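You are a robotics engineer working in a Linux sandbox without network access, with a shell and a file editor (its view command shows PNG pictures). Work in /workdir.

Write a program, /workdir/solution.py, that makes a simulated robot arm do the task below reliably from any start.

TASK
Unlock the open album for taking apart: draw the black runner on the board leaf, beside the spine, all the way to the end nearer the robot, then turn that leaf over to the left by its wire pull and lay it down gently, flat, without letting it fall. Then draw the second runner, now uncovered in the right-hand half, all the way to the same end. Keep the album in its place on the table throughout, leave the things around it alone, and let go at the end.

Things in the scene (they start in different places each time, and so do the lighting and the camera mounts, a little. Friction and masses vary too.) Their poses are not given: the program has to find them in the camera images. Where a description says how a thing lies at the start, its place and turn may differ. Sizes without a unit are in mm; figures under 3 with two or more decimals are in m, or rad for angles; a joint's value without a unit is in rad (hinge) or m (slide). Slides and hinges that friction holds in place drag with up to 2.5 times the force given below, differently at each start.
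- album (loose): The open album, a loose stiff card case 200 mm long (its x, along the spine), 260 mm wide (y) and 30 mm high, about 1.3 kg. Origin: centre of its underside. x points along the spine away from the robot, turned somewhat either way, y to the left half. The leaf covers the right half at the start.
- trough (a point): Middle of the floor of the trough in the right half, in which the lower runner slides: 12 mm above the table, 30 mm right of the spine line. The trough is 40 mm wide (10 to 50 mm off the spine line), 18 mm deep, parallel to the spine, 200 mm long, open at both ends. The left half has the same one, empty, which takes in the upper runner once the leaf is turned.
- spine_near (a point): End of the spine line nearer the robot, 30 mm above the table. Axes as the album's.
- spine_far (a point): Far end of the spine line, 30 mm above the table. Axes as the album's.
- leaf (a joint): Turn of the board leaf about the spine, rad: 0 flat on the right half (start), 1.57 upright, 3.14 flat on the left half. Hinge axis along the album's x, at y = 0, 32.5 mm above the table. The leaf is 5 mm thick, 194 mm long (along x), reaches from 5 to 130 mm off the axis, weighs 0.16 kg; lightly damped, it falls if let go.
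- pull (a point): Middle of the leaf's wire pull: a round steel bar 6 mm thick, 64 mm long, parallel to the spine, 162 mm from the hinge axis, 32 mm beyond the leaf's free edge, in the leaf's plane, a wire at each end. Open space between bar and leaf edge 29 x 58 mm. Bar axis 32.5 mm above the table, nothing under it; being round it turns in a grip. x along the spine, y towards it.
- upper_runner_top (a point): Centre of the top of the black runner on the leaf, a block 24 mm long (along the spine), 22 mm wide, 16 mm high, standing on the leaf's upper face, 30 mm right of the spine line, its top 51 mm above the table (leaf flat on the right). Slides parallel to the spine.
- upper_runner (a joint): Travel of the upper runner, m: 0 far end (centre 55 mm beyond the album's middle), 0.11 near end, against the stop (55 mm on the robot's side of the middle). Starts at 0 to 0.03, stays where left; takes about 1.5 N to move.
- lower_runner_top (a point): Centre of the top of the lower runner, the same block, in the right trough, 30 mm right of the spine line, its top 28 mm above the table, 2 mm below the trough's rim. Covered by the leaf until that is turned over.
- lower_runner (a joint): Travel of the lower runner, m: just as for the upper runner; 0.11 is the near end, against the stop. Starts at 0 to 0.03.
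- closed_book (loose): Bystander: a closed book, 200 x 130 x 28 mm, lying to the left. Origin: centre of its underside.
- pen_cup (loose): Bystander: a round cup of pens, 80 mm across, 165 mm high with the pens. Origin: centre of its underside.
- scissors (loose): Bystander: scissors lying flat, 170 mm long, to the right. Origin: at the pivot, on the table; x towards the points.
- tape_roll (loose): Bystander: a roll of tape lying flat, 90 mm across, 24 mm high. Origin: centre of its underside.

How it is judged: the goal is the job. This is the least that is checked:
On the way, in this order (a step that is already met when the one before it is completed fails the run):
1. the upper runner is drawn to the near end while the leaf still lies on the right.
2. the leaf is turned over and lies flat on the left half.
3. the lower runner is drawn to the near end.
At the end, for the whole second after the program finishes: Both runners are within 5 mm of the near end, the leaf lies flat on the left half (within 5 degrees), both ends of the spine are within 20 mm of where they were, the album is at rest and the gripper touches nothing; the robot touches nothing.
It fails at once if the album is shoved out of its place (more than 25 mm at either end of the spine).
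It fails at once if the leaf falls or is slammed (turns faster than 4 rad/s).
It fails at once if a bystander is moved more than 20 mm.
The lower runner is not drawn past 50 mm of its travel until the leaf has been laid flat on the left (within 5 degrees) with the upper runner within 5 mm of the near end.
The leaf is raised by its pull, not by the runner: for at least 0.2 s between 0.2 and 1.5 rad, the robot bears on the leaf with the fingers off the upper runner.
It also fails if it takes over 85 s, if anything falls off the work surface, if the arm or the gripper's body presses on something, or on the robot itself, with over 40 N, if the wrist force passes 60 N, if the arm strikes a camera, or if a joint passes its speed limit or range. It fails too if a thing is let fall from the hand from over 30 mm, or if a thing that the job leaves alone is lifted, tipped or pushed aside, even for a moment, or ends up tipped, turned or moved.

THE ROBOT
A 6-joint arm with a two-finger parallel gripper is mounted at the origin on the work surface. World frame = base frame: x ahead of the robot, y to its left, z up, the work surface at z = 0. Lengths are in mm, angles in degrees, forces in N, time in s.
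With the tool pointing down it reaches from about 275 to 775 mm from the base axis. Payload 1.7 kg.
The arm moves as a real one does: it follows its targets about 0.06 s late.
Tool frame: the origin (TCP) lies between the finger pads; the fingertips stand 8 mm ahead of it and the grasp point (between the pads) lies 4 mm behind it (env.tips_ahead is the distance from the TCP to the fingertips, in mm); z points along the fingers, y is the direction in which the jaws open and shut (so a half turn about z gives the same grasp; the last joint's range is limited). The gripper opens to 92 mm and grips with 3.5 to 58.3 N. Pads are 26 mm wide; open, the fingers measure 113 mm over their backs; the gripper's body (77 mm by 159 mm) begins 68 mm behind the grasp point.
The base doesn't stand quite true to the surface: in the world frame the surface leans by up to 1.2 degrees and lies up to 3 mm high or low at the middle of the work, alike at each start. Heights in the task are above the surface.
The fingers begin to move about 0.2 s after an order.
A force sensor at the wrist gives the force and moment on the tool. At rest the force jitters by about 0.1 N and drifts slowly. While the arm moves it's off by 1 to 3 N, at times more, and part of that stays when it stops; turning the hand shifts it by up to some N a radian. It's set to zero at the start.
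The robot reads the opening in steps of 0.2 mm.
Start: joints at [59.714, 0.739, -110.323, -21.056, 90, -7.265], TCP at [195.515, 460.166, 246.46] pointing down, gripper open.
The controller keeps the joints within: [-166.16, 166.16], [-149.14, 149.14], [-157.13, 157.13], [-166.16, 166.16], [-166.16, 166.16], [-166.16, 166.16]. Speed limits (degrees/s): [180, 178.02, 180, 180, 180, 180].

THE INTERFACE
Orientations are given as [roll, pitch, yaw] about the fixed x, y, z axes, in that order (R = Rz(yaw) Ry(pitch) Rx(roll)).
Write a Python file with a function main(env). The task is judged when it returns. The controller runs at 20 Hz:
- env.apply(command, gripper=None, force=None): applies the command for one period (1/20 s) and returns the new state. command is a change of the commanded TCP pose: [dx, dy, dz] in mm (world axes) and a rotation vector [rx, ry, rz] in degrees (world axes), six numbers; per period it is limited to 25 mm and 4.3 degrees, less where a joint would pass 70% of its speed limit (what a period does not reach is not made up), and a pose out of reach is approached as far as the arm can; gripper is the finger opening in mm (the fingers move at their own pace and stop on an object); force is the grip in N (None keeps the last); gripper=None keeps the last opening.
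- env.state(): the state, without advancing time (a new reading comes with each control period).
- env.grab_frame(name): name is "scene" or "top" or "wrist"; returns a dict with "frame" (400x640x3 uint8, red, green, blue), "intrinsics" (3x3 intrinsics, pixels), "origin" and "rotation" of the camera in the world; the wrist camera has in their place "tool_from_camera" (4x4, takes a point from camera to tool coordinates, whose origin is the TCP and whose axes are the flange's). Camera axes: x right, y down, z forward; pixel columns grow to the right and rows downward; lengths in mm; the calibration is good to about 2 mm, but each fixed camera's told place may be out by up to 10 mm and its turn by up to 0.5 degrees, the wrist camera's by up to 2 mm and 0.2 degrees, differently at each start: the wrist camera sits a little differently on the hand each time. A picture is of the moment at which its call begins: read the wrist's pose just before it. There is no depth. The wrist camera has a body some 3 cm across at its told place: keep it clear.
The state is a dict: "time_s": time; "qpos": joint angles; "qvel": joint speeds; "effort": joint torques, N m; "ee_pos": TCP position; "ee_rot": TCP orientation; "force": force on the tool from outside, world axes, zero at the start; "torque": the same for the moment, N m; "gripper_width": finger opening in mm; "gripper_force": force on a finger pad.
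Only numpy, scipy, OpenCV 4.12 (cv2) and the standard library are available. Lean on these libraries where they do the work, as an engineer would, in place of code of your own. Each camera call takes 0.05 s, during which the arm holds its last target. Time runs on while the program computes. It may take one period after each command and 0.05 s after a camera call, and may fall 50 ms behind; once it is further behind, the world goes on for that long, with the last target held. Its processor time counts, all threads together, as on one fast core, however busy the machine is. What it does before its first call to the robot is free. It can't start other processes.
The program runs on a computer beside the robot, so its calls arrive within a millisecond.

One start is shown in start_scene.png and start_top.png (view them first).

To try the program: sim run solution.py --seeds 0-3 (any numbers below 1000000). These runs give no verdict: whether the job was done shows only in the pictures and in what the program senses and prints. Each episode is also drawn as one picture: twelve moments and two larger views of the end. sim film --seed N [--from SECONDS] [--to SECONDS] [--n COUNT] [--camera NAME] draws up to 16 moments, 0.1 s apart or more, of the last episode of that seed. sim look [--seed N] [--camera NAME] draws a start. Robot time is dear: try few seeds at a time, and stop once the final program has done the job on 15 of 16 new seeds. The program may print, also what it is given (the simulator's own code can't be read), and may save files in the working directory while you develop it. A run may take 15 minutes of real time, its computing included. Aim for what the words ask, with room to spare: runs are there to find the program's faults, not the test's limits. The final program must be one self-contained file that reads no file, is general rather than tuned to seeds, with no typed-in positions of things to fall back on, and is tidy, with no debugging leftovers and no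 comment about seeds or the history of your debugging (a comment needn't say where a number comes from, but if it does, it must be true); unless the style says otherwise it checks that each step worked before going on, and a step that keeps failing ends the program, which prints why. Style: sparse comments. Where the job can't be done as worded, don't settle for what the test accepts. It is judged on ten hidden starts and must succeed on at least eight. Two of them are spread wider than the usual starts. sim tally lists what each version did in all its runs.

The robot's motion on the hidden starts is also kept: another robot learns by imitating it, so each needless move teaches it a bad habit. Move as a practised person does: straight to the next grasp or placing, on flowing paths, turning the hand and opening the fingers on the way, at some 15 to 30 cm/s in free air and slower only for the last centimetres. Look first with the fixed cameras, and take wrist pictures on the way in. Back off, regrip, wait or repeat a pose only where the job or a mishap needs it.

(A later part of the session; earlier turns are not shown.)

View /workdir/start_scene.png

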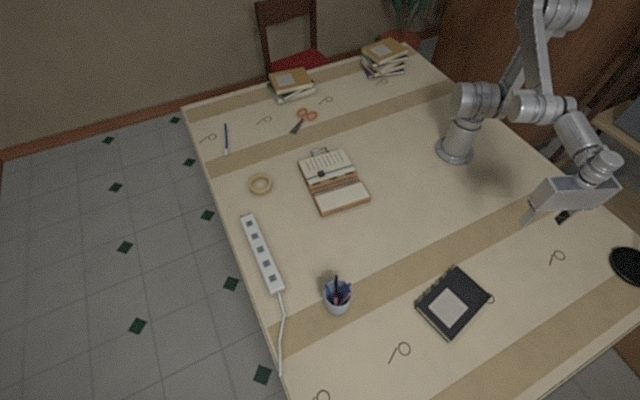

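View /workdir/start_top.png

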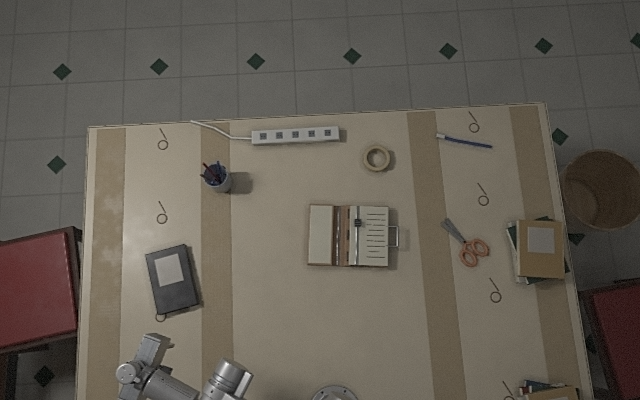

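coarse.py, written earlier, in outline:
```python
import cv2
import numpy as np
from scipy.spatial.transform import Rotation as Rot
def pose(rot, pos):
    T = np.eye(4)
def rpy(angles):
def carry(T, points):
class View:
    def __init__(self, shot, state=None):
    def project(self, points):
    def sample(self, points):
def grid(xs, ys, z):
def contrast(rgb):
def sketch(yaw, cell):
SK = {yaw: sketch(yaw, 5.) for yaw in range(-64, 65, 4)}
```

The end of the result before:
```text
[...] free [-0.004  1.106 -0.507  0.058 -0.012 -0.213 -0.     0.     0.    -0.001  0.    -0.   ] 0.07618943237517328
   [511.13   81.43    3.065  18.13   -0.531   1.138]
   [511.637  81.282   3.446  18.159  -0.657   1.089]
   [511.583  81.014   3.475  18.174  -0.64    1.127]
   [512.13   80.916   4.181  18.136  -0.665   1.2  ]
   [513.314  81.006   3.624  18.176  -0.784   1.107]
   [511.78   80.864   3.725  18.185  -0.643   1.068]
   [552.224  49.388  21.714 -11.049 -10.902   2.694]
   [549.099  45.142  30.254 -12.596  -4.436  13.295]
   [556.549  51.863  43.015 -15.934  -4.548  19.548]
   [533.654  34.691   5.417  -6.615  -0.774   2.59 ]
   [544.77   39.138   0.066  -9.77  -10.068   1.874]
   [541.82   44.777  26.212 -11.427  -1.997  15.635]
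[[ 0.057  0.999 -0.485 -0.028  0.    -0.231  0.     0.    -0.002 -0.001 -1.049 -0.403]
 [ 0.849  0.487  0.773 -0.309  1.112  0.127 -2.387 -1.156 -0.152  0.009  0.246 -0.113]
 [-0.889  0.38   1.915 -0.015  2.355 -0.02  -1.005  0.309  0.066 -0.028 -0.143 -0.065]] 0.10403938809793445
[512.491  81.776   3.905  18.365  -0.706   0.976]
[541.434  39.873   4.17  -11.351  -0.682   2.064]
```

```bash
cd /workdir; time sim look --seed 100 --camera top; for s in $(seq 101 139); do sim look --seed $s --camera top; done | tail -3; ls pics | head -50
```

```bash
cd /workdir; cat > v5.py <<'E'
from coarse import *
import glob,pickle
from scipy.ndimage import gaussian_filter1d as g
def f(shot,s):
    v=View(shot,s);T=pose(rpy(s['ee_rot']),s['ee_pos']);t=np.arange(-6,6,.1);o=[]
    for sg in(1,-1):
        L=v.sample(carry(T,grid(np.arange(-8,9.),sg*(s['gripper_width']/2+t),8)))[...,1].mean(0)
        o.append(t[g(L,4,order=1).argmin()])
    print(np.round(o,1),round((o[0]-o[1])/2,2),round(o[0]+o[1],2))
for n in sorted(glob.glob('d/s_*')):
    d=pickle.load(open(n,'rb'));f(d['wrist'],d['state'])
for n in sorted(glob.glob('d/w_*')):
    A,sh=pickle.load(open(n,'rb'));print(n)
    for i in(0,1,4,5):f(*sh[i])
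E
python3 v5.py
```

```text
picture: /workdir/pics/look_1.png
picture: /workdir/pics/look_38.png
picture: /workdir/pics/look_39.png
picture: /workdir/pics/look_40.png
film_10_0.png
film_10_1.png
look_1.png
look_10.png
look_11.png
look_12.png
look_13.png
look_14.png
look_15.png
look_16.png
look_17.png
look_18.png
look_19.png
look_2.png
look_20.png
look_21.png
look_22.png
look_23.png
look_24.png
look_25.png
look_26.png
look_27.png
look_28.png
look_29.png
look_3.png
look_30.png
look_31.png
look_32.png
look_33.png
look_34.png
look_35.png
look_36.png
look_37.png
look_38.png
look_39.png
look_4.png
look_40.png
look_5.png
look_6.png
look_7.png
look_8.png
look_9.png

real	0m1.498s
user	0m0.020s
sys	0m0.015s
```

```text
[1.  0.1] 0.45 1.1
[ 1.4 -0.2] 0.8 1.2
[-0.6  2. ] -1.3 1.4
[1.1 0.4] 0.35 1.5
[ 0.8 -0.3] 0.55 0.5
[1.9 0.2] 0.85 2.1
[-0.1  0.1] -0.1 -0.0
[0.4 1. ] -0.3 1.4
d/w_515_80.pkl
[ 1.5 -0.2] 0.85 1.3
[ 1.5 -0.1] 0.8 1.4
[ 1.5 -1.4] 1.45 0.1
[ 1.5 -0.2] 0.85 1.3
d/w_540_35.pkl
[-0.6  2. ] -1.3 1.4
[-0.7 -5.4] 2.35 -6.1
[-0.6  2. ] -1.3 1.4
[-0.6 -4.3] 1.85 -4.9
```

```bash
cd /workdir; cat > v6.py <<'E'
from coarse import *
import glob,pickle
c=pickle.load(open(sorted(glob.glob('d/s_*'))[0],'rb'))['top'];c['origin']=np.array([245,-35,1685.]);c['rotation']=[-166.6,.9,-90]
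o=[]
for i in range(1,41):
    im=cv2.imread(f'pics/look_{i}.png');c['frame']=cv2.resize(im,(640,400))[...,::-1];v=View(c);h=find_album(v);print(99+i,np.round(h,2).tolist(),end='; ')
    t=v.sample(carry(pose(rpy([0,0,h[3]]),[h[1],h[2],0]),grid(np.arange(330,-170,-2.5),np.arange(480,-240,-2.5),32))).astype('u1')
    cv2.rectangle(t,(95,117),(159,147),(255,0,0));cv2.putText(t,str(99+i),(5,195),0,.5,(255,255,0));o.append(t)
cv2.imwrite('a.png',np.vstack([np.hstack(o[i:i+5]) for i in range(0,40,5)])[...,::-1])
E
python3 v6.py
```

View /workdir/a.png

```text
100 [0.69, 540.0, 5.0, -36.0]; 101 [0.68, 580.0, 80.0, 28.0]; 102 [0.66, 605.0, -5.0, 0.0]; 103 [0.74, 575.0, -75.0, -8.0]; 104 [0.72, 565.0, -30.0, -20.0]; 105 [0.62, 605.0, 40.0, -12.0]; 106 [0.7, 610.0, -95.0, 16.0]; 107 [0.73, 580.0, -75.0, 0.0]; 108 [0.58, 580.0, 110.0, 4.0]; 109 [0.78, 620.0, 25.0, -20.0]; 110 [0.69, 585.0, 0.0, 16.0]; 111 [0.75, 580.0, -120.0, -16.0]; 112 [0.66, 540.0, 40.0, -44.0]; 113 [0.79, 530.0, -70.0, 24.0]; 114 [0.69, 570.0, -180.0, -24.0]; 115 [0.64, 545.0, 65.0, 0.0]; 116 [0.73, 510.0, 10.0, 36.0]; 117 [0.69, 495.0, -5.0, -16.0]; 118 [0.7, 595.0, 95.0, -24.0]; 119 [0.75, 585.0, 55.0, -12.0]; 120 [0.76, 590.0, -35.0, 8.0]; 121 [0.72, 560.0, 10.0, 16.0]; 122 [0.65, 580.0, -95.0, -20.0]; 123 [0.65, 605.0, -115.0, 0.0]; 124 [0.73, 620.0, 20.0, 20.0]; 125 [0.69, 530.0, 90.0, -12.0]; 126 [0.69, 515.0, 55.0, 36.0]; 127 [0.68, 570.0, -105.0, 12.0]; 128 [0.74, 635.0, -115.0, 4.0]; 129 [0.73, 525.0, -125.0, 4.0]; 130 [0.66, 595.0, -40.0, -4.0]; 131 [0.74, 645.0, 75.0, -28.0]; 132 [0.69, 570.0, 25.0, 8.0]; 133 [0.72, 515.0, -60.0, 4.0]; 134 [0.74, 530.0, 110.0, 28.0]; 135 [0.66, 575.0, 85.0, 36.0]; 136 [0.72, 535.0, -100.0, -4.0]; 137 [0.69, 550.0, 65.0, 28.0]; 138 [0.64, 545.0, 130.0, 20.0]; 139 [0.65, 585.0, -100.0, -4.0];
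```

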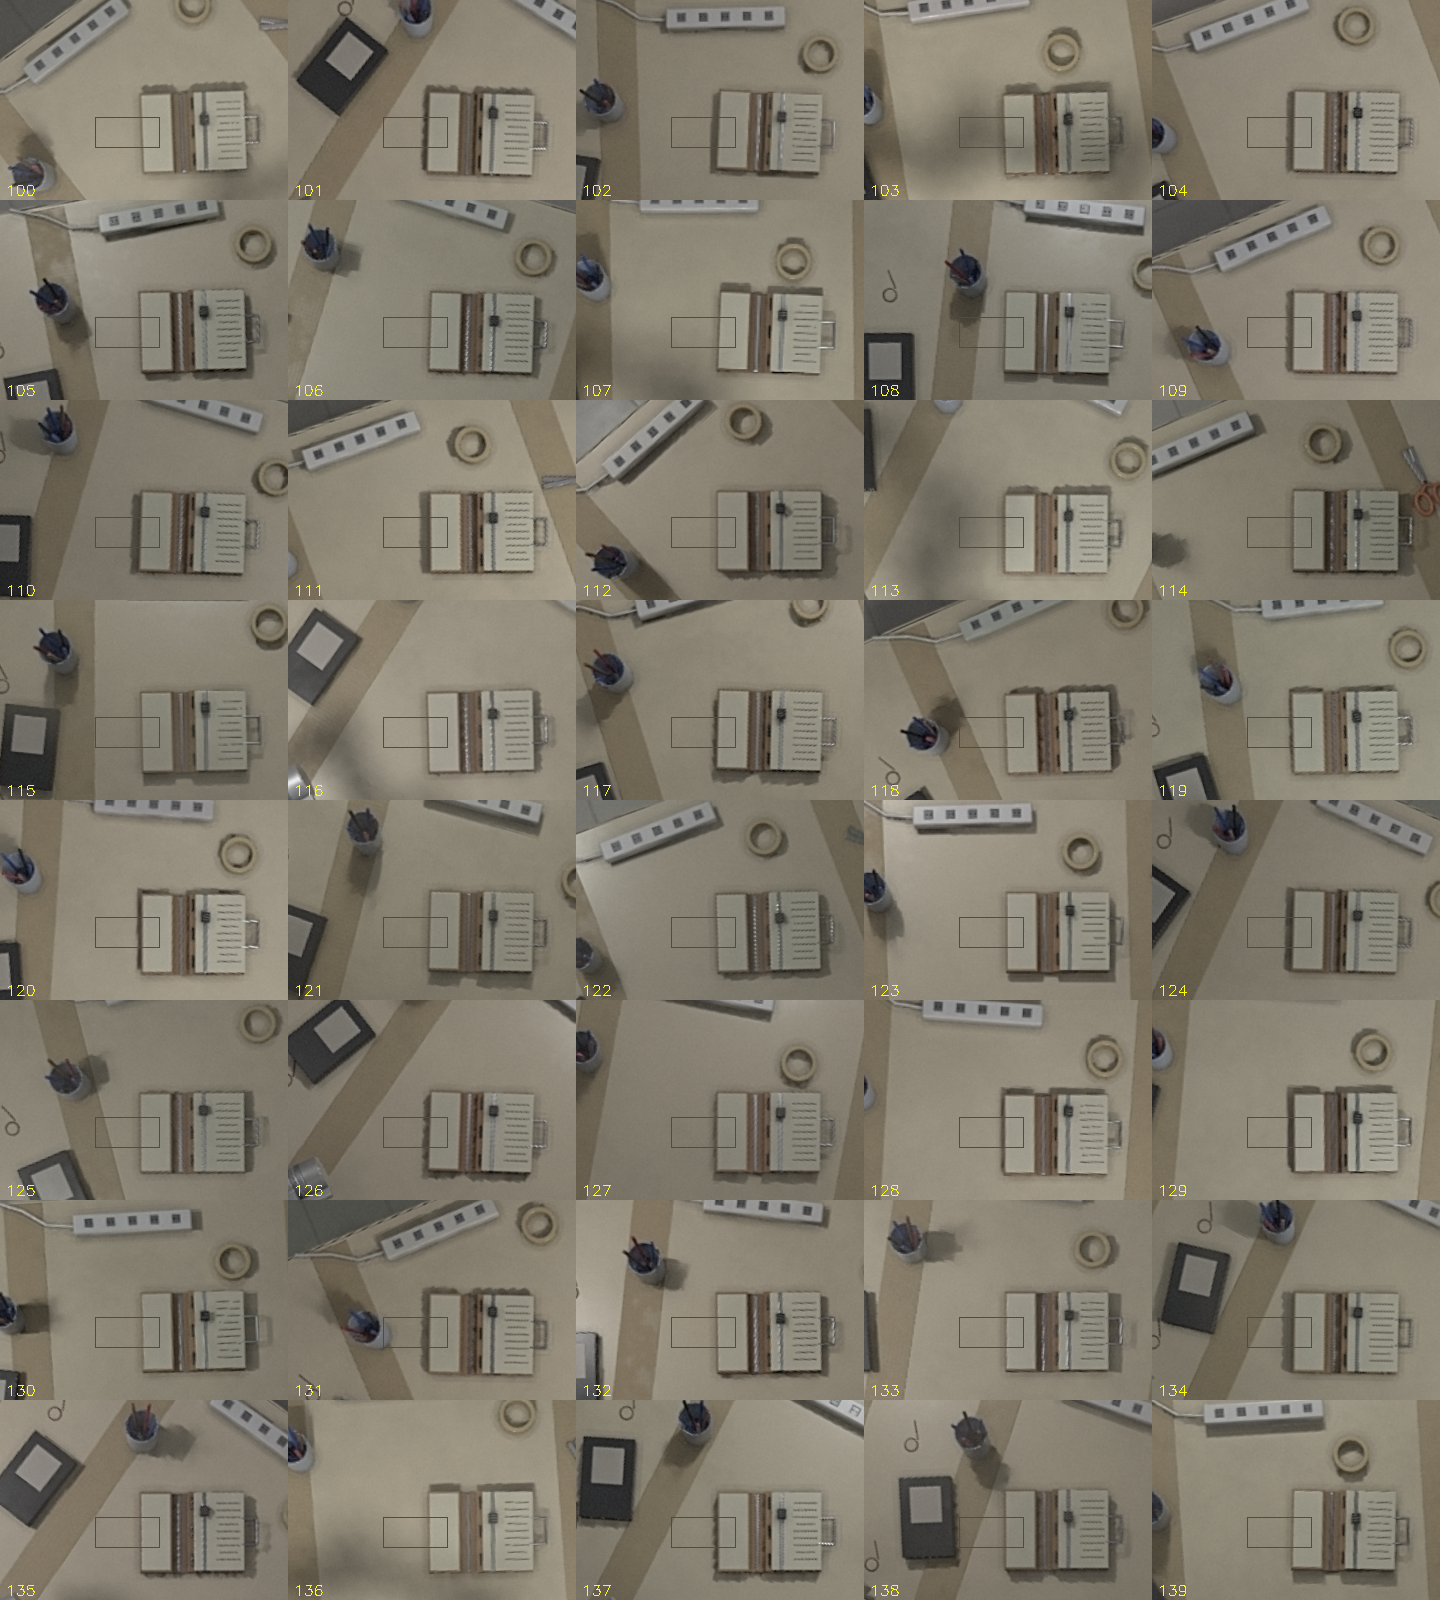

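```bash
cd /workdir; cat > solution.py <<'E'
"""Unlock the album: draw the upper runner, turn the leaf by its pull, draw the lower runner.

Lengths are in mm and angles in degrees. Paths are laid out in the album's frame.
"""
import cv2
import numpy as np
from scipy.interpolate import BPoly
from scipy.ndimage import gaussian_filter1d
from scipy.optimize import least_squares
from scipy.spatial.transform import Rotation as Rot

PERIOD = 0.05
FREE_SPEED = 270.0
ACCELERATION = 800.0

HINGE_Z = 32.5
PULL_RADIUS = 162.0
RUNNER_Y = -30.0
RUNNER_HALF = 12.0
RUNNER_END = -55.0
UPPER_TOP = 51.0
LOWER_TOP = 28.0

PAD_HALF = 13.0
HOOK_DEPTH = 10.5  # fingertips below a runner's top
BAR_DEPTH = 15.0  # fingertips past the pull's bar
BAR_OPENING = 24.0
BAR_GRIP = 8.0
TRIES = 3

X, Y, Z = np.eye(3)


class Failure(Exception):
    pass


# Geometry

def rpy(angles):
    return Rot.from_euler("xyz", angles, degrees=True)


def pose(rotation, position):
    T = np.eye(4)
    T[:3, :3], T[:3, 3] = rotation.as_matrix(), position
    return T


def carry(T, points):
    return np.asarray(points, float) @ T[:3, :3].T + T[:3, 3]


def grid(xs, ys, z):
    x, y = np.meshgrid(xs, ys, indexing="ij")
    return np.stack([x, y, np.full(x.shape, float(z))], -1)


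def curve(*controls):
    return BPoly(np.array(controls, float)[:, None], [0, 1])(np.linspace(0, 1, 200))


def lengths(points):
    return np.r_[0, np.cumsum(np.linalg.norm(np.diff(points, axis=0), axis=1))]


def ease(u):
    u = np.clip(u, 0, 1)
    return u * u * (3 - 2 * u)


# Vision

class View:
    """A picture that can be sampled at world points."""

    def __init__(self, shot, camera=None):
        if camera is None:
            camera = pose(rpy(shot["rotation"]), shot["origin"])
        self.image = np.asarray(shot["frame"], np.float32)
        self.intrinsics = np.asarray(shot["intrinsics"], float)
        self.origin = camera[:3, 3]
        self.from_world = np.linalg.inv(camera)
        self.mask = np.ones(self.image.shape[:2], np.uint8)

    def project(self, points):
        p = carry(self.from_world, points) @ self.intrinsics.T
        return (p[..., :2] / p[..., 2:]).astype(np.float32)

    def hide(self, corners):
        cv2.fillConvexPoly(self.mask, cv2.convexHull(self.project(corners).astype(np.int32)), 0)

    def sample(self, points):
        """Colours at a 2-D array of points, and which of them are in sight."""
        pixels = self.project(points)
        colours = cv2.remap(self.image, pixels, None, cv2.INTER_LINEAR, borderMode=cv2.BORDER_REPLICATE)
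        return colours, cv2.remap(self.mask, pixels, None, cv2.INTER_NEAREST) > 0


def contrast(rgb):
    log = np.log(cv2.GaussianBlur(rgb, (0, 0), 0.8) + 8)
    features = np.dstack([log[..., 1], 3 * (log[..., 0] - log[..., 1])])
    return features - cv2.GaussianBlur(features, (0, 0), 8)


class AlbumFinder:
    """Matches a plan sketch of the album against a fixed camera's picture."""

    CELL, HALF = 5.0, 36
    TABLE = (150, 141, 122)
    PATCHES = [
        (-101, 101, -131, 131, (105, 80, 60)),  # case
        (-96, 96, 54, 126, (160, 157, 138)),  # left page
        (-97, 97, -130, -5, (160, 157, 138)),  # leaf
        (-97, 97, -34, -26, (110, 110, 110)),  # rail
        (-75, 75, -118, -58, (142, 139, 122)),  # print
        (25, 55, -41, -19, (60, 60, 60)),  # runner
    ]

    def __init__(self):
        self.sketches = {yaw: self.sketch(yaw) for yaw in range(-72, 73, 4)}

    def sketch(self, yaw):
        span = np.arange(-self.HALF, self.HALF + 1) * self.CELL
        x, y, _ = np.moveaxis(carry(pose(rpy([0, 0, -yaw]), 0), grid(span, span, 0)), -1, 0)
        image = np.full(x.shape + (3,), self.TABLE, np.float32)
        for x0, x1, y0, y1, colour in self.PATCHES:
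            image[(x > x0) & (x < x1) & (y > y0) & (y < y1)] = colour
        return contrast(image)

    def find(self, view):
        xs, ys = np.arange(150, 950, self.CELL), np.arange(-520, 520, self.CELL)
        plan = contrast(view.sample(grid(xs, ys, HINGE_Z))[0])
        hits = []
        for yaw, sketch in self.sketches.items():
            _, score, _, (j, i) = cv2.minMaxLoc(cv2.matchTemplate(plan, sketch, cv2.TM_CCOEFF_NORMED))
            hits.append((score, xs[i + self.HALF], ys[j + self.HALF], yaw))
        score, x, y, yaw = max(hits)
        return pose(rpy([0, 0, yaw]), [x, y, 0]) if score > 0.5 else None


def page_marks(side):
    """Marks are rows of x, y, z, normal x, normal y, kind: 0 an edge brightening along the normal, 1 a dark line."""
    marks = []
    for x in np.linspace(-88, 88, 12):
        marks += [(x, 54 * side, 30.3, 0, side, 0), (x, 126 * side, 30.3, 0, -side, 0)]
    for y in np.linspace(60, 120, 8) * side:
        marks += [(95, y, 30.3, -1, 0, 0), (-95, y, 30.3, 1, 0, 0)]
    return marks


def leaf_marks():
    marks = [(x, -130, 35, 0, 1, 0) for x in (-88, -72, -56, -40, 40, 56, 72, 88)]
    marks += [(x, -5, 35, 0, -1, 0) for x in (-92, -45, -35, -25, 25, 35, 45, 92)]
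    for y in np.linspace(-120, -60, 6):
        marks += [(97, y, 35, -1, 0, 0), (-97, y, 35, 1, 0, 0)]
    for row in range(9):
        x, half = 70 - 17.5 * row, 24 if row % 4 == 3 else 30
        marks += [(x, y, 35.2, 1, 0, 1) for y in (-108, -90, -72)]
        marks += [(x, -90 + half, 35.2, 0, 1, 0), (x, -90 - half, 35.2, 0, -1, 0)]
    return marks


def search_marks(view, frame, marks):
    """The shift and turn of a rough frame that put the most marks on edges."""
    cell, reach = 1.5, 30
    xs, ys = np.arange(-170, 170, cell), np.arange(-200, 200, cell)
    colours, seen = view.sample(carry(frame, grid(xs, ys, HINGE_Z)))
    log = cv2.GaussianBlur(np.log(colours[..., 1] + 8), (0, 0), 1.0)
    dx, dy = np.gradient(log)
    ridge = 2 * np.gradient(dx, axis=0)
    maps = {(nx, ny, kind): np.clip(ridge if kind else nx * dx + ny * dy, 0, 0.05) * seen
            for nx, ny, kind in {mark[3:] for mark in marks}}
    points = np.array(marks)[:, :3]
    hits = []
    for yaw in range(-8, 9):
        corners = np.rint((rpy([0, 0, yaw]).apply(points)[:, :2] - [xs[0], ys[0]]) / cell).astype(int) - reach
        votes = sum(maps[mark[3:]][i:i + 2 * reach + 1, j:j + 2 * reach + 1] for mark, (i, j) in zip(marks, corners))
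        _, score, _, (j, i) = cv2.minMaxLoc(votes)
        hits.append((score, (i - reach) * cell, (j - reach) * cell, yaw))
    _, x, y, yaw = max(hits)
    return frame @ pose(rpy([0, 0, yaw]), [x, y, 0])


def fit_marks(view, frame, marks, stiffness):
    """Fits the frame to the marks' edges, its height and tilt held by `stiffness`. None if they don't agree."""
    marks = np.array(marks)
    points, normals = marks[:, :3], np.c_[marks[:, 3:5], np.zeros(len(marks))]
    prior = np.array([0.05, 0.05, stiffness, 3 * stiffness, 3 * stiffness, 0.05])
    for reach in (5.0, 2.0):
        offsets = np.arange(-reach - 2, reach + 2.1, 0.25)
        probes = points[:, None] + normals[:, None] * offsets[:, None]
        colours, seen = view.sample(carry(frame, probes))
        log = np.log(colours[..., 1] + 8)
        response = np.where(marks[:, 5:] == 1, 8 * gaussian_filter1d(log, 5, order=2),
                            gaussian_filter1d(log, 3, order=1))[:, 8:-8]
        middle = response[:, 1:-1]
        peaks = (middle > response[:, :-2]) & (middle >= response[:, 2:]) & (middle > 0.012)
        nearest = np.where(peaks, abs(offsets[9:-9]), np.inf).argmin(1) + 9
        found = seen.all(1) & peaks.any(1)
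        if found.sum() < 15:
            return None
        eye = carry(np.linalg.inv(frame), view.origin)
        rays = probes[found, nearest[found]] - eye
        planes = np.cross(rays, np.cross(Z, normals[found])) / abs(rays[:, 2:])

        def misfit(p):
            moved = Rot.from_rotvec(p[3:], degrees=True).apply(points[found]) + p[:3]
            return np.r_[((moved - eye) * planes).sum(1), prior * p]

        fit = least_squares(misfit, np.zeros(6), loss="soft_l1", f_scale=reach / 10, max_nfev=15)
        frame = frame @ pose(Rot.from_rotvec(fit.x[3:], degrees=True), fit.x[:3])
    agreeing = (abs(fit.fun[:-6]) < 0.8).sum()
    return frame if agreeing > 0.6 * seen.all(1).sum() and frame[2, 2] > np.cos(np.radians(3)) else None


def find_runner(view, frame, top):
    """The x of a runner's centre, from the near edge of its black top. None if it isn't seen."""
    xs = np.arange(-80, 76, 0.5)
    colours, seen = view.sample(carry(frame, grid(xs, RUNNER_Y + np.arange(-9, 10), top)))
    level = np.log(colours[..., 0] + 8).mean(1)
    slope = gaussian_filter1d(level, 1.5, order=1)
    hits = [(level[i - 10:i - 2].mean() - level[i + 2:i + 44].mean(), i)
            for i in range(12, len(xs) - 44) if seen[i - 10:i + 24].mean() > 0.8]
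    darkening, i = max(hits, default=(0, 0))
    if darkening < 0.3:
        return None
    return xs[i - 6 + slope[i - 6:i + 7].argmin()] + RUNNER_HALF


def landing_is_crowded(view, frame):
    """Whether something much darker or bluer than the table stands where the hand will lay the leaf down."""
    colours, _ = view.sample(carry(frame, grid(np.arange(-90, 130, 4), np.arange(180, 300, 4), 90)))
    log = np.log(cv2.GaussianBlur(colours, (0, 0), 1) + 8)
    log -= np.median(log, axis=(0, 1))
    return ((log[..., 2] - log[..., 0] > 0.22) | (log[..., 1] < -0.9)).sum() > 12


# Motion

class Arm:
    """Moves the hand in the album's frame, easing over to each new estimate of that frame."""

    def __init__(self, env, frame):
        self.env = env
        self.state = env.state()
        self.position = np.array(self.state["ee_pos"], float)
        self.rotation = rpy(self.state["ee_rot"])
        self.frame = self.eased = frame
        self.camera_shift = np.zeros(3)
        self.centre_camera()

    @property
    def target(self):
        return carry(np.linalg.inv(self.eased), self.position)

    @property
    def actual(self):
        return carry(np.linalg.inv(self.frame), self.state["ee_pos"])

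    @property
    def force(self):
        return self.state["force"] @ self.frame[:3, :3]

    @property
    def width(self):
        return self.state["gripper_width"]

    def look(self):
        self.state = self.env.state()
        shot = self.env.grab_frame("wrist")
        tool = pose(rpy(self.state["ee_rot"]), self.state["ee_pos"])
        view = View(shot, tool @ pose(Rot.identity(), self.camera_shift) @ shot["tool_from_camera"])
        jaw = self.width / 2
        for half, ys, zs in [(15, (jaw - 2, jaw + 12), (10, -64)), (24, (jaw - 2, jaw + 34), (-58, -72)),
                             (41, (0, 82), (-70, -74))]:
            for side in (-1, 1):
                view.hide(carry(tool, [(x, side * y, z) for x in (-half, half) for y in ys for z in zs]))
        return view

    def centre_camera(self):
        """Takes out the wrist camera's sideways mounting error, using the two pads' tips."""
        view = self.look()
        tool = pose(rpy(self.state["ee_rot"]), self.state["ee_pos"])
        offsets = np.arange(-4, 5, 0.1)
        edges = []
        for side in (1, -1):
            tip = grid(np.arange(-8, 9), side * (self.width / 2 + offsets), self.env.tips_ahead)
            level = view.sample(carry(tool, tip))[0][..., 1].mean(0)
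            edges.append(offsets[gaussian_filter1d(level, 4, order=1).argmin()])
        shift = (edges[1] - edges[0]) / 2
        if abs(shift) < 2.6 and abs(sum(edges)) < 3.5:
            self.camera_shift = shift * Y

    def step(self, point, attitude, gripper=None):
        turn = Rot.from_matrix(self.eased[:3, :3])
        turn = Rot.from_rotvec(0.25 * (Rot.from_matrix(self.frame[:3, :3]) * turn.inv()).as_rotvec()) * turn
        self.eased = pose(turn, 0.75 * self.eased[:3, 3] + 0.25 * self.frame[:3, 3])
        move = carry(self.eased, point) - self.position
        spin = (turn * attitude * self.rotation.inv()).as_rotvec(degrees=True)
        move /= max(1, np.linalg.norm(move) / 22)
        spin /= max(1, np.linalg.norm(spin) / 4)
        self.position = self.position + move
        self.rotation = Rot.from_rotvec(spin, degrees=True) * self.rotation
        self.state = self.env.apply(np.r_[move, spin], gripper=gripper, force=BAR_GRIP)

    def follow(self, points, speed=FREE_SPEED, leans=None, gripper=None, gripper_after=0.0, looks=(), stop=None):
        """Follows a path and returns whether `stop` ended it.

        Without `leans` the hand comes upright and square to the album on the way.
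        `looks` are pairs of a distance from the end and a function that takes the wrist picture made there.
        """
        along = lengths(points)
        gaps = np.maximum(np.diff(along), 1e-9)
        squared = np.broadcast_to(speed, along.shape) ** 2.0
        squared[[0, -1]] = 0
        speeds = np.sqrt((squared + 2 * ACCELERATION * abs(along - along[:, None])).min(1))
        times = np.r_[0, np.cumsum(2 * gaps / np.maximum(speeds[1:] + speeds[:-1], 1e-3))]
        down = rpy([180, 0, 0])
        if leans is None:
            start = (Rot.from_matrix(self.eased[:3, :3]).inv() * self.rotation * down.inv()).as_rotvec(degrees=True)
            turns = np.outer(1 - ease(times / (0.8 * times[-1])), start)
        else:
            turns = np.outer(leans, X)
        table = np.c_[points, turns, along].T
        looks = [(np.interp(along[-1] - left, along, times), use) for left, use in looks]
        now = 0.0
        while now < times[-1]:
            now += PERIOD
            # A picture holds the target for a second period, so that target is set half a period further on.
            looking = bool(looks) and now >= looks[0][0]
            row = [np.interp(now + looking * PERIOD / 2, times, column) for column in table]
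            self.step(row[:3], Rot.from_rotvec(row[3:6], degrees=True) * down,
                      gripper if row[6] >= gripper_after else None)
            if stop and stop():
                return True
            if looking:
                looks.pop(0)[1](self.look())
                now = min(now + PERIOD, times[-1] - 1e-6)
        return False

    def hold(self, gripper=None):
        self.state = self.env.apply(np.zeros(6), gripper=gripper)

    def set_jaws(self, opening, done):
        for _ in range(30):
            before = self.width
            self.hold(opening)
            if done(self.width, abs(self.width - before)):
                return True
        return False

    def reach_down(self, points, **options):
        """Follows a path that ends downwards, slowing at the end. False if the fingers land on something."""
        along = lengths(points)
        lifts = []

        def landed():
            lifts.append(self.force[2])
            return self.actual[2] < points[-1, 2] + 25 and lifts[-1] - np.median(lifts[-10:]) > 6

        return not self.follow(points, np.minimum(FREE_SPEED, 35 + 4 * (along[-1] - along)), stop=landed, **options)


# The job

class Job:
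    def __init__(self, env):
        finder = AlbumFinder()
        for name in ("top", "scene") * TRIES:
            view = View(env.grab_frame(name))
            frame = finder.find(view)
            if frame is not None:
                break
        else:
            raise Failure("the fixed cameras don't show the album")
        self.lean = 25.0 if landing_is_crowded(view, frame) else 0.0
        self.arm = Arm(env, frame)
        self.tips = env.tips_ahead
        self.marks = page_marks(1) + leaf_marks()
        self.located = False
        self.runner_top = UPPER_TOP
        self.runner_x = None

    def observe(self, view):
        arm = self.arm
        frame = fit_marks(view, arm.frame, self.marks, 1.0) if self.located else None
        if frame is None:
            frame = fit_marks(view, search_marks(view, arm.frame, self.marks), self.marks, 1.0 if self.located else 0.05)
        if frame is not None:
            arm.frame, self.located = frame, True
        x = find_runner(view, arm.frame, self.runner_top) if self.located else None
        if x is not None:
            self.runner_x = x

    def hook_point(self):
        """Where the shut fingers go down, behind a runner even at the far end of its travel."""
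        return np.array([-RUNNER_END + RUNNER_HALF + PAD_HALF + 6, RUNNER_Y, self.runner_top - HOOK_DEPTH + self.tips])

    def bar_point(self, angle, lean=0.0):
        """The TCP's place when it holds the pull with the leaf at `angle`."""
        angle, lean = np.radians(angle), np.radians(lean)
        past = BAR_DEPTH - self.tips
        return np.stack([0 * angle, -PULL_RADIUS * np.cos(angle) + past * np.sin(lean),
                         HINGE_Z + PULL_RADIUS * np.sin(angle) - past * np.cos(lean)], -1)

    def hop(self, goal, height, away=Z):
        here = self.arm.target
        rise = here + away * max(height - here[2], 0)
        over = [goal[0], goal[1], height]
        return curve(here, rise, rise, over, over, goal)

    def approach(self):
        arm, goal = self.arm, self.hook_point()
        path = curve(arm.target, [-20, RUNNER_Y, 220], goal + 110 * Z, goal + 70 * Z, goal)

        def last_look(view):
            self.observe(view)
            if not self.located:
                raise Failure("the wrist camera doesn't confirm the album's place")

        return arm.reach_down(path, gripper=0, looks=[(230, self.observe), (150, self.observe), (90, last_look)])

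    def draw(self):
        """Draws the runner with the side of the shut fingers until it meets its stop."""
        arm = self.arm
        end = RUNNER_END + RUNNER_HALF + PAD_HALF
        path = curve(arm.target, [end - 3.5, RUNNER_Y, self.hook_point()[2]])
        drags = []

        def stopped():
            left = arm.actual[0] - end
            if left > 4:
                drags.append(arm.force[0])
            return arm.force[0] - np.median(drags[-6:]) > (10 if left > 4 else 2)

        speed = np.clip(12 + 5 * (path[:, 0] - end - 2), 12, 150)
        if self.runner_x is not None:
            touch = self.runner_x + RUNNER_HALF + PAD_HALF
            speed[abs(path[:, 0] - touch + 2) < 3] = np.minimum(speed, 50)[abs(path[:, 0] - touch + 2) < 3]
        arm.follow(path, speed, stop=stopped)
        self.runner_x = None

    def runner_is_home(self):
        return self.runner_x is not None and self.runner_x < RUNNER_END + 3

    def hook_again(self):
        return self.arm.reach_down(self.hop(self.hook_point(), 110), gripper=0, gripper_after=40,
                                   looks=[(110, self.observe)])

    def draw_upper_runner(self):
        """Ends with the open fingers astride the pull, the runner checked on the way there."""
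        arm = self.arm
        for attempt in range(TRIES):
            if self.hook_again() if attempt else self.approach():
                self.draw()
            path = self.hop(self.bar_point(0.0), 95, Z + 0.15 * X)
            astride = arm.reach_down(path, gripper=BAR_OPENING, gripper_after=15, looks=[(125, self.observe)])
            if self.runner_is_home():
                return astride
        raise Failure("the upper runner doesn't reach the near end")

    def grip_pull(self, astride):
        arm = self.arm
        for attempt in range(TRIES):
            if attempt:
                astride = arm.reach_down(self.hop(self.bar_point(0.0), 110), gripper=BAR_OPENING,
                                         looks=[(75, self.observe)])
            if astride and arm.set_jaws(0, lambda width, change: width < 12 and change < 0.3) and 4 < arm.width < 8:
                return
        raise Failure("the fingers don't get hold of the pull")

    def turn_leaf(self):
        arm = self.arm
        angles = np.linspace(0, 181.8, 400)
        leans = self.lean * ease((angles - 60) / 100)
        speed = np.minimum(np.clip(50 + 12 * angles, 0, 230), np.clip(15 + 11 * (178 - angles), 15, 230))
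        flat = self.bar_point(180.0, self.lean)
        lifts = []

        def laid():
            if arm.width < 3:
                raise Failure("the pull slipped from the fingers")
            if np.linalg.norm(arm.force) > 25:
                raise Failure("the leaf's turn is blocked")
            if arm.actual[1] < 0 or arm.actual[2] > flat[2] + 7:
                lifts.append(arm.force[2])
                return False
            return arm.force[2] - np.median(lifts[-5:]) > 2.5

        if not arm.follow(self.bar_point(angles, leans), speed, leans, stop=laid) and arm.actual[2] > flat[2]:
            raise Failure("the leaf doesn't come down flat")
        if not arm.set_jaws(BAR_OPENING, lambda width, change: width > 14):
            raise Failure("the fingers don't let go of the pull")
        self.marks, self.runner_top, self.runner_x = page_marks(-1), LOWER_TOP, None

    def draw_lower_runner(self):
        arm = self.arm
        path = self.hop(self.hook_point(), 100, rpy([self.lean, 0, 0]).apply(Z))
        hooked = arm.reach_down(path, gripper=0, gripper_after=45, looks=[(130, self.observe)])
        for attempt in range(TRIES):
            if self.hook_again() if attempt else hooked:
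                self.draw()
            arm.follow(curve(arm.target, arm.target + [6, 0, 25], arm.target + [-10, 0, 90]))
            self.observe(arm.look())
            if self.runner_is_home():
                return
        raise Failure("the lower runner doesn't reach the near end")


def main(env):
    cv2.setNumThreads(1)
    try:
        job = Job(env)
        astride = job.draw_upper_runner()
        job.grip_pull(astride)
        job.turn_leaf()
        job.draw_lower_runner()
    except Failure as failure:
        print("Stopped:", failure)
    else:
        print("Done: both runners are at the near end and the leaf lies on the left.")
E
cat > v7.py <<'E'
from solution import *
import glob,pickle,time
cv2.setNumThreads(1)
np.set_printoptions(precision=2,suppress=True,linewidth=150)
show=lambda B:None if B is None else np.r_[B[:3,3],Rot.from_matrix(B[:3,:3]).as_euler('zyx',degrees=True)]
class E:
    tips_ahead=8
    def state(s):return s.s[1]
    def grab_frame(s,n):return s.s[0]
o=[]
for f in sorted(glob.glob('d/w_*')):
    A,sh=pickle.load(open(f,'rb'));e=E();e.s=sh[0];a=Arm(e,A);print(a.camera_shift)
    for s in sh:
        e.s=s;t=time.time();v=a.look();m=page_marks(1)+leaf_marks();B=search_marks(v,A,m);t1=time.time();C=fit_marks(v,B,m,.05);t2=time.time()
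        print(show(B),show(C),C is not None and find_runner(v,C,51),np.array([t1-t,t2-t1,time.time()-t2])*1e3)
        o.append((v.image*(.5+.5*v.mask[...,None])).astype('u1'))
cv2.imwrite('a.png',np.vstack([np.hstack(o[i:i+2]) for i in (0,2)])[...,::-1])
c=pickle.load(open(sorted(glob.glob('d/s_*'))[0],'rb'))['top'];c['origin']=np.array([245,-35,1685.]);c['rotation']=[-166.6,.9,-90];F=AlbumFinder()
for i in range(1,41):
    c['frame']=cv2.resize(cv2.imread(f'pics/look_{i}.png'),(640,400))[...,::-1];v=View(c)
    if landing_is_crowded(v,F.find(v)):print('crowded',99+i)
E
python3 v7.py
```

View /workdir/a.png

```text
[-0.   -0.85 -0.  ]
[511.67  80.38   0.    17.     0.    -0.  ] [510.9   82.16   3.39  18.19  -0.56   1.14] 31.5 [13.94 10.02  3.22]
[512.05  83.72   0.    16.     0.    -0.  ] [514.29  84.66   2.77  16.62  -1.75   1.43] None [11.83 10.29  2.25]
[510.13  84.61   0.    17.     0.    -0.  ] [515.15  84.83   1.59  17.09  -1.91   1.51] None [11.58  8.94  1.93]
[509.23  82.69   0.    18.     0.    -0.  ] [511.92  81.78   4.14  18.08  -0.65   1.32] 31.5 [11.97  9.72  2.89]
[513.59  79.49   0.    18.     0.    -0.  ] [512.62  80.58   4.05  18.18  -0.93   0.75] 29.0 [11.79  8.35  4.36]
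[511.15  81.79   0.    17.     0.    -0.  ] [511.81  81.87   3.84  17.99  -0.73   1.14] None [12.06  9.33  2.48]
[0.  1.3 0. ]
[548.1  17.2   0.   -7.    0.   -0. ] [549.04  19.43   3.72  -7.1    0.73   1.41] 44.5 [11.69  9.46  3.47]
[546.62  17.41   0.    -6.     0.    -0.  ] [548.07  18.66   2.91  -5.94  -0.51   1.09] 46.5 [11.99  9.31  2.8 ]
[546.62  17.41   0.    -6.     0.    -0.  ] [547.68  18.52   3.54  -5.96  -0.11   1.22] None [12.27  9.32  1.88]
[548.31  18.68   0.    -6.     0.    -0.  ] [548.54  18.31   3.21  -6.05  -0.46   1.02] 45.5 [11.06 10.01  3.3 ]
[549.17  14.02   0.    -6.     0.    -0.  ] None False [12.07 10.35  0.19]
[546.62  17.41   0.    -6.     0.    -0.  ] [548.18  18.39   2.91  -5.97  -0.65   1.03] 46.5 [11.51  9.74  2.88]
crowded 108
crowded 118
crowded 119
crowded 125
crowded 131
```

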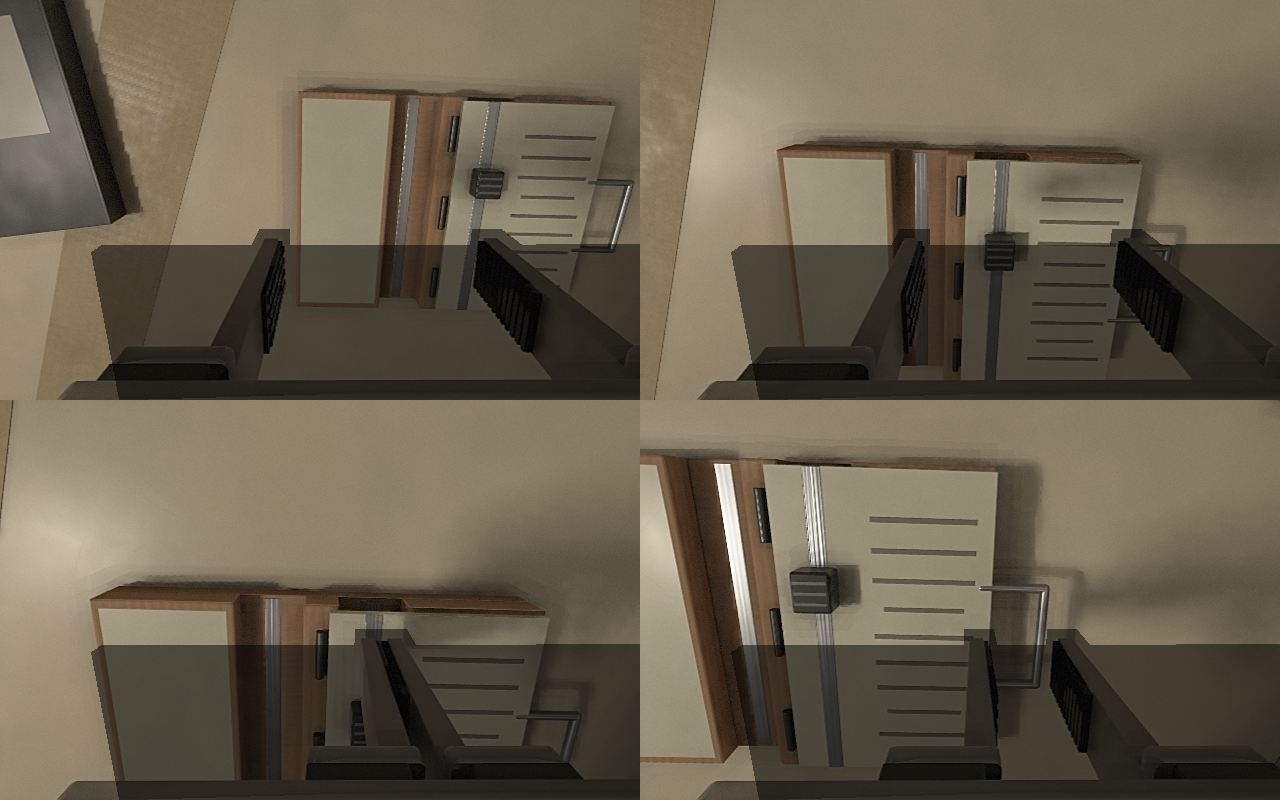

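```bash
cd /workdir; python3 - <<'E'
s=open('solution.py').read()
s=s.replace("""[(15, (jaw - 2, jaw + 12), (10, -64)), (24, (jaw - 2, jaw + 34), (-58, -72)),
                             (41, (0, 82), (-70, -74))]""","""[(14, (jaw - 2, jaw + 11), (10, -72)), (15, (jaw - 2, jaw + 36), (-71, -85)),
                             (17, (0, 82), (-85, -86))]""")
s=s.replace("for reach in (5.0, 2.0):","for reach in (5.0, 3.0, 2.0):")
s=s.replace("""        log = np.log(colours[..., 1] + 8)
        response""","""        log = np.log(colours[..., 2] + 8)
        response""")
s=s.replace("log = cv2.GaussianBlur(np.log(colours[..., 1]","log = cv2.GaussianBlur(np.log(colours[..., 2]")
s=s.replace("""        peaks = (middle > response[:, :-2]) & (middle >= response[:, 2:]) & (middle > 0.012)
""","""        strong = middle > np.maximum(0.015, 0.5 * middle.max(1, keepdims=True))
        peaks = (middle > response[:, :-2]) & (middle >= response[:, 2:]) & strong
""")
open('solution.py','w').write(s)
E
python3 v7.py | head -14
cat > tail.py <<'E'

import pickle as _pk
_main=main;_LOG=[];_OBS=[];_J=[None];_PH=['']
_show=lambda B:np.r_[B[:3,3],Rot.from_matrix(B[:3,:3]).as_euler('zyx',degrees=True)]
class _Env:
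    def __init__(s,e):s.e=e;s.tips_ahead=e.tips_ahead;s.state=e.state;s.grab_frame=e.grab_frame
    def apply(s,*a,**k):
        st=s.e.apply(*a,**k);j=_J[0]
        if j:_LOG.append((_PH[0],st,j.arm.position.copy(),j.arm.frame))
        return st
def _wrap(n):
    f=getattr(Job,n)
    def g(s,*a):
        _J[0]=s
        if n=='observe':
            before=s.arm.frame;r=f(s,*a);_OBS.append((a[0].__dict__,s.arm.frame,s.runner_top,before))
            print(' obs %.2f'%s.arm.state['time_s'],s.arm.actual.round(0),_show(s.arm.frame),'NOFIT' if before is s.arm.frame else '',s.runner_x);return r
        _PH[0]=n;r=f(s,*a);_PH[0]='move'
        if n in('draw','grip_pull','turn_leaf'):print(n,'%.2f'%s.arm.state['time_s'],s.arm.actual,s.arm.target,s.arm.force,round(s.arm.width,1))
        return r
    setattr(Job,n,g)
for _n in('observe','approach','draw','grip_pull','turn_leaf','draw_lower_runner'):_wrap(_n)
def main(env):
    np.set_printoptions(precision=2,suppress=True,linewidth=150)
    try:_main(_Env(env))
    finally:
        for o in _OBS:o[0]['image']=o[0]['image'].astype('u1')
        n='d/r_%d_%d.pkl'%tuple(_LOG[0][3][:2,3]);print(n,'lean',_J[0].lean,_J[0].arm.camera_shift);_pk.dump((_LOG,_OBS),open(n,'wb'))
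E
cat solution.py tail.py > dev.py; sim run dev.py --seeds 0-1; python3 -c "import matplotlib"
```

```text
[-0.   -0.85 -0.  ]
[510.26  79.87   0.    18.     0.    -0.  ] [511.01  82.3    3.46  18.17  -0.7    1.25] 31.5 [11.85 10.75  2.95]
[508.34  80.77   0.    18.     0.    -0.  ] [511.58  82.09   3.73  18.19  -0.76   1.17] 32.0 [10.74  9.36  4.2 ]
[509.75  81.28   0.    17.     0.    -0.  ] [513.82  83.74   3.94  17.03  -0.46   0.64] None [11.14 12.7   1.74]
[509.75  81.28   0.    18.     0.    -0.  ] [511.13  80.92   2.36  18.04   0.73  -0.03] 30.0 [10.86 12.89  4.17]
[514.1   78.08   0.    18.     0.    -0.  ] [512.52  80.63   3.71  18.15  -0.65   1.02] 29.0 [10.11 10.41  3.82]
[508.85  79.36   0.    18.     0.    -0.  ] [511.53  79.4   -1.99  18.23  -1.13  -1.68] 30.0 [10.98 11.88  3.64]
[0.  1.3 0. ]
[546.62  17.41   0.    -6.     0.    -0.  ] [547.82  18.91   2.72  -5.98  -0.71   1.12] 46.5 [10.05 10.19  3.04]
[546.62  17.41   0.    -6.     0.    -0.  ] [548.18  18.7    2.83  -5.97  -0.61   1.06] 46.5 [ 9.81 10.16  3.78]
[545.13  17.62   0.    -6.     0.    -0.  ] [548.18  18.56   2.7   -5.96  -0.75   1.11] None [11.38 10.39  1.76]
[546.82  18.89   0.    -6.     0.    -0.  ] [548.63  18.38   3.1   -6.    -0.78   1.22] 46.0 [11.02 11.39  3.98]
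[549.38  15.51   0.    -6.     0.    -0.  ] [548.87  17.67   2.82  -5.96  -0.75   1.08] 42.5 [10.55 10.27  3.88]
[546.62  17.41   0.    -6.     0.    -0.  ] [548.26  18.42   2.84  -5.99  -0.77   1.12] 46.5 [10.27 10.4   3.9 ]
seed 0: ran (22.2 s)
  peaks (forces smoothed over 0.04 s; joint_speed as a share of its limit): {'wrist_N': 16.24, 'joint_speed': 0.38}
  printed:
     obs 1.90 [ -9.  77. 195.] [511.08  82.04   3.45  18.21  -0.82   1.25]  31.0
     obs 2.20 [ 32.  15. 173.] [511.41  82.14   3.78  18.16  -0.67   1.28]  31.5
     obs 2.40 [ 63. -17. 146.] [511.48  82.13   3.79  18.18  -0.65   1.16]  31.5
    draw 4.60 [-29.41 -29.63  49.05] [-30.65 -30.    48.5 ] [ 7.33  0.04 -2.63] 0.5
     obs 5.10 [-12. -74.  97.] [509.52  80.83   4.01  17.85  -0.66   1.17]  -53.5
    grip_pull 6.30 [  -0.08 -162.69   26.5 ] [   0.  -162.    25.5] [-0.55 -1.56  0.25] 5.6
    turn_leaf 9.60 [  0.85 165.98  31.48] [  0.   164.92  29.79] [ 1.41 -2.15  0.48] 19.5
     obs 10.35 [41. 62. 95.] [509.52  80.83   4.01  17.85  -0.66   1.17] NOFIT 29.0
    draw 12.80 [-30.08 -29.9   26.02] [-31.25 -30.    25.5 ] [ 5.88 -0.9  -2.85] 0.5
     obs 13.50 [-40. -38. 115.] [510.01  86.05   8.43  16.62  -1.02   0.57]  None
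     obs 14.05 [ 31. -33. 109.] [510.35  85.89   8.92  17.63  -1.02   0.38]  None
    draw 16.45 [-33.16 -29.83  25.98] [-33.5 -30.   25.5] [ 1.39 -1.95 -0.11] 0.5
     obs 17.15 [-41. -32. 120.] [510.47  86.74   8.87  16.43  -1.11   0.46]  None
     obs 17.70 [ 29. -30. 113.] [510.38  86.58   6.49  17.32  -0.61   1.69]  None
    draw 20.15 [-33.15 -29.8   25.98] [-33.5 -30.   25.5] [ 1.82 -1.92  0.3 ] 0.5
     obs 20.85 [-37. -29. 120.] [506.16  84.65   5.97  17.45  -0.53   1.82]  None
    Stopped: the lower runner doesn't reach the near end
    d/r_515_80.pkl lean 25.0 [-0.  -0.8 -0. ]
seed 1: ran (22.0 s, 0.05 s of it while the program computed)
  peaks (forces smoothed over 0.04 s; joint_speed as a share of its limit): {'wrist_N': 10.65, 'joint_speed': 0.4}
  printed:
     obs 2.15 [-59.  71. 193.] [547.89  18.67   2.97  -6.01  -0.73   1.18]  45.5
     obs 2.45 [  8.  11. 174.] [548.1   18.67   2.82  -6.01  -0.68   1.11]  46.0
     obs 2.70 [ 61. -21. 142.] [548.31  18.71   2.76  -5.96  -0.72   1.06]  46.0
    draw 4.95 [-30.28 -29.51  49.08] [-31.39 -30.    48.5 ] [ 1.67  0.39 -2.68] 0.5
     obs 5.45 [-12. -73.  95.] [545.36  18.34   2.98  -6.32  -0.65   1.07]  -54.0
    grip_pull 6.65 [   0.17 -162.42   26.5 ] [  -0.  -162.    25.5] [-3.69 -0.12  0.16] 5.6
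    turn_leaf 10.20 [  1.37 162.26  26.91] [  0.   162.    25.24] [-2.26 -0.24  0.26] 19.5
     obs 11.00 [45. 64. 99.] [544.83  19.59   3.01  -6.79  -0.65   1.06]  43.5
    draw 13.35 [-28.93 -29.83  26.11] [-30.13 -30.    25.5 ] [ 2.47 -1.17 -2.86] 0.5
     obs 14.05 [-36. -29. 119.] [543.43  19.48   3.    -7.09  -0.65   1.06]  None
     obs 14.55 [ 20. -31. 111.] [543.27  19.64   2.96  -7.13  -0.64   1.07]  None
    draw 16.65 [-29.14 -29.12  25.92] [-30.12 -30.    25.5 ] [ 1.37  0.86 -1.35] 0.5
     obs 17.35 [-37. -29. 120.] [542.25  19.46   2.93  -7.3   -0.65   1.08]  None
     obs 17.85 [ 20. -31. 112.] [541.83  19.68   2.88  -7.27  -0.64   1.09]  None
    draw 19.95 [-29.15 -28.93  25.94] [-30.12 -30.    25.5 ] [ 2.54  0.93 -2.6 ] 0.5
     obs 20.65 [-37. -29. 119.] [540.69  19.48   2.89  -7.48  -0.64   1.09]  None
    Stopped: the lower runner doesn't reach the near end
    d/r_540_35.pkl lean 0.0 [0.  1.3 0. ]
seed 0 drawn, picture: /workdir/pics/film_12_0.png
seed 1 drawn, picture: /workdir/pics/film_12_1.png
2 run
Traceback (most recent call last):
  File "<string>", line 1, in <module>
    import matplotlib
ModuleNotFoundError: No module named 'matplotlib'
```

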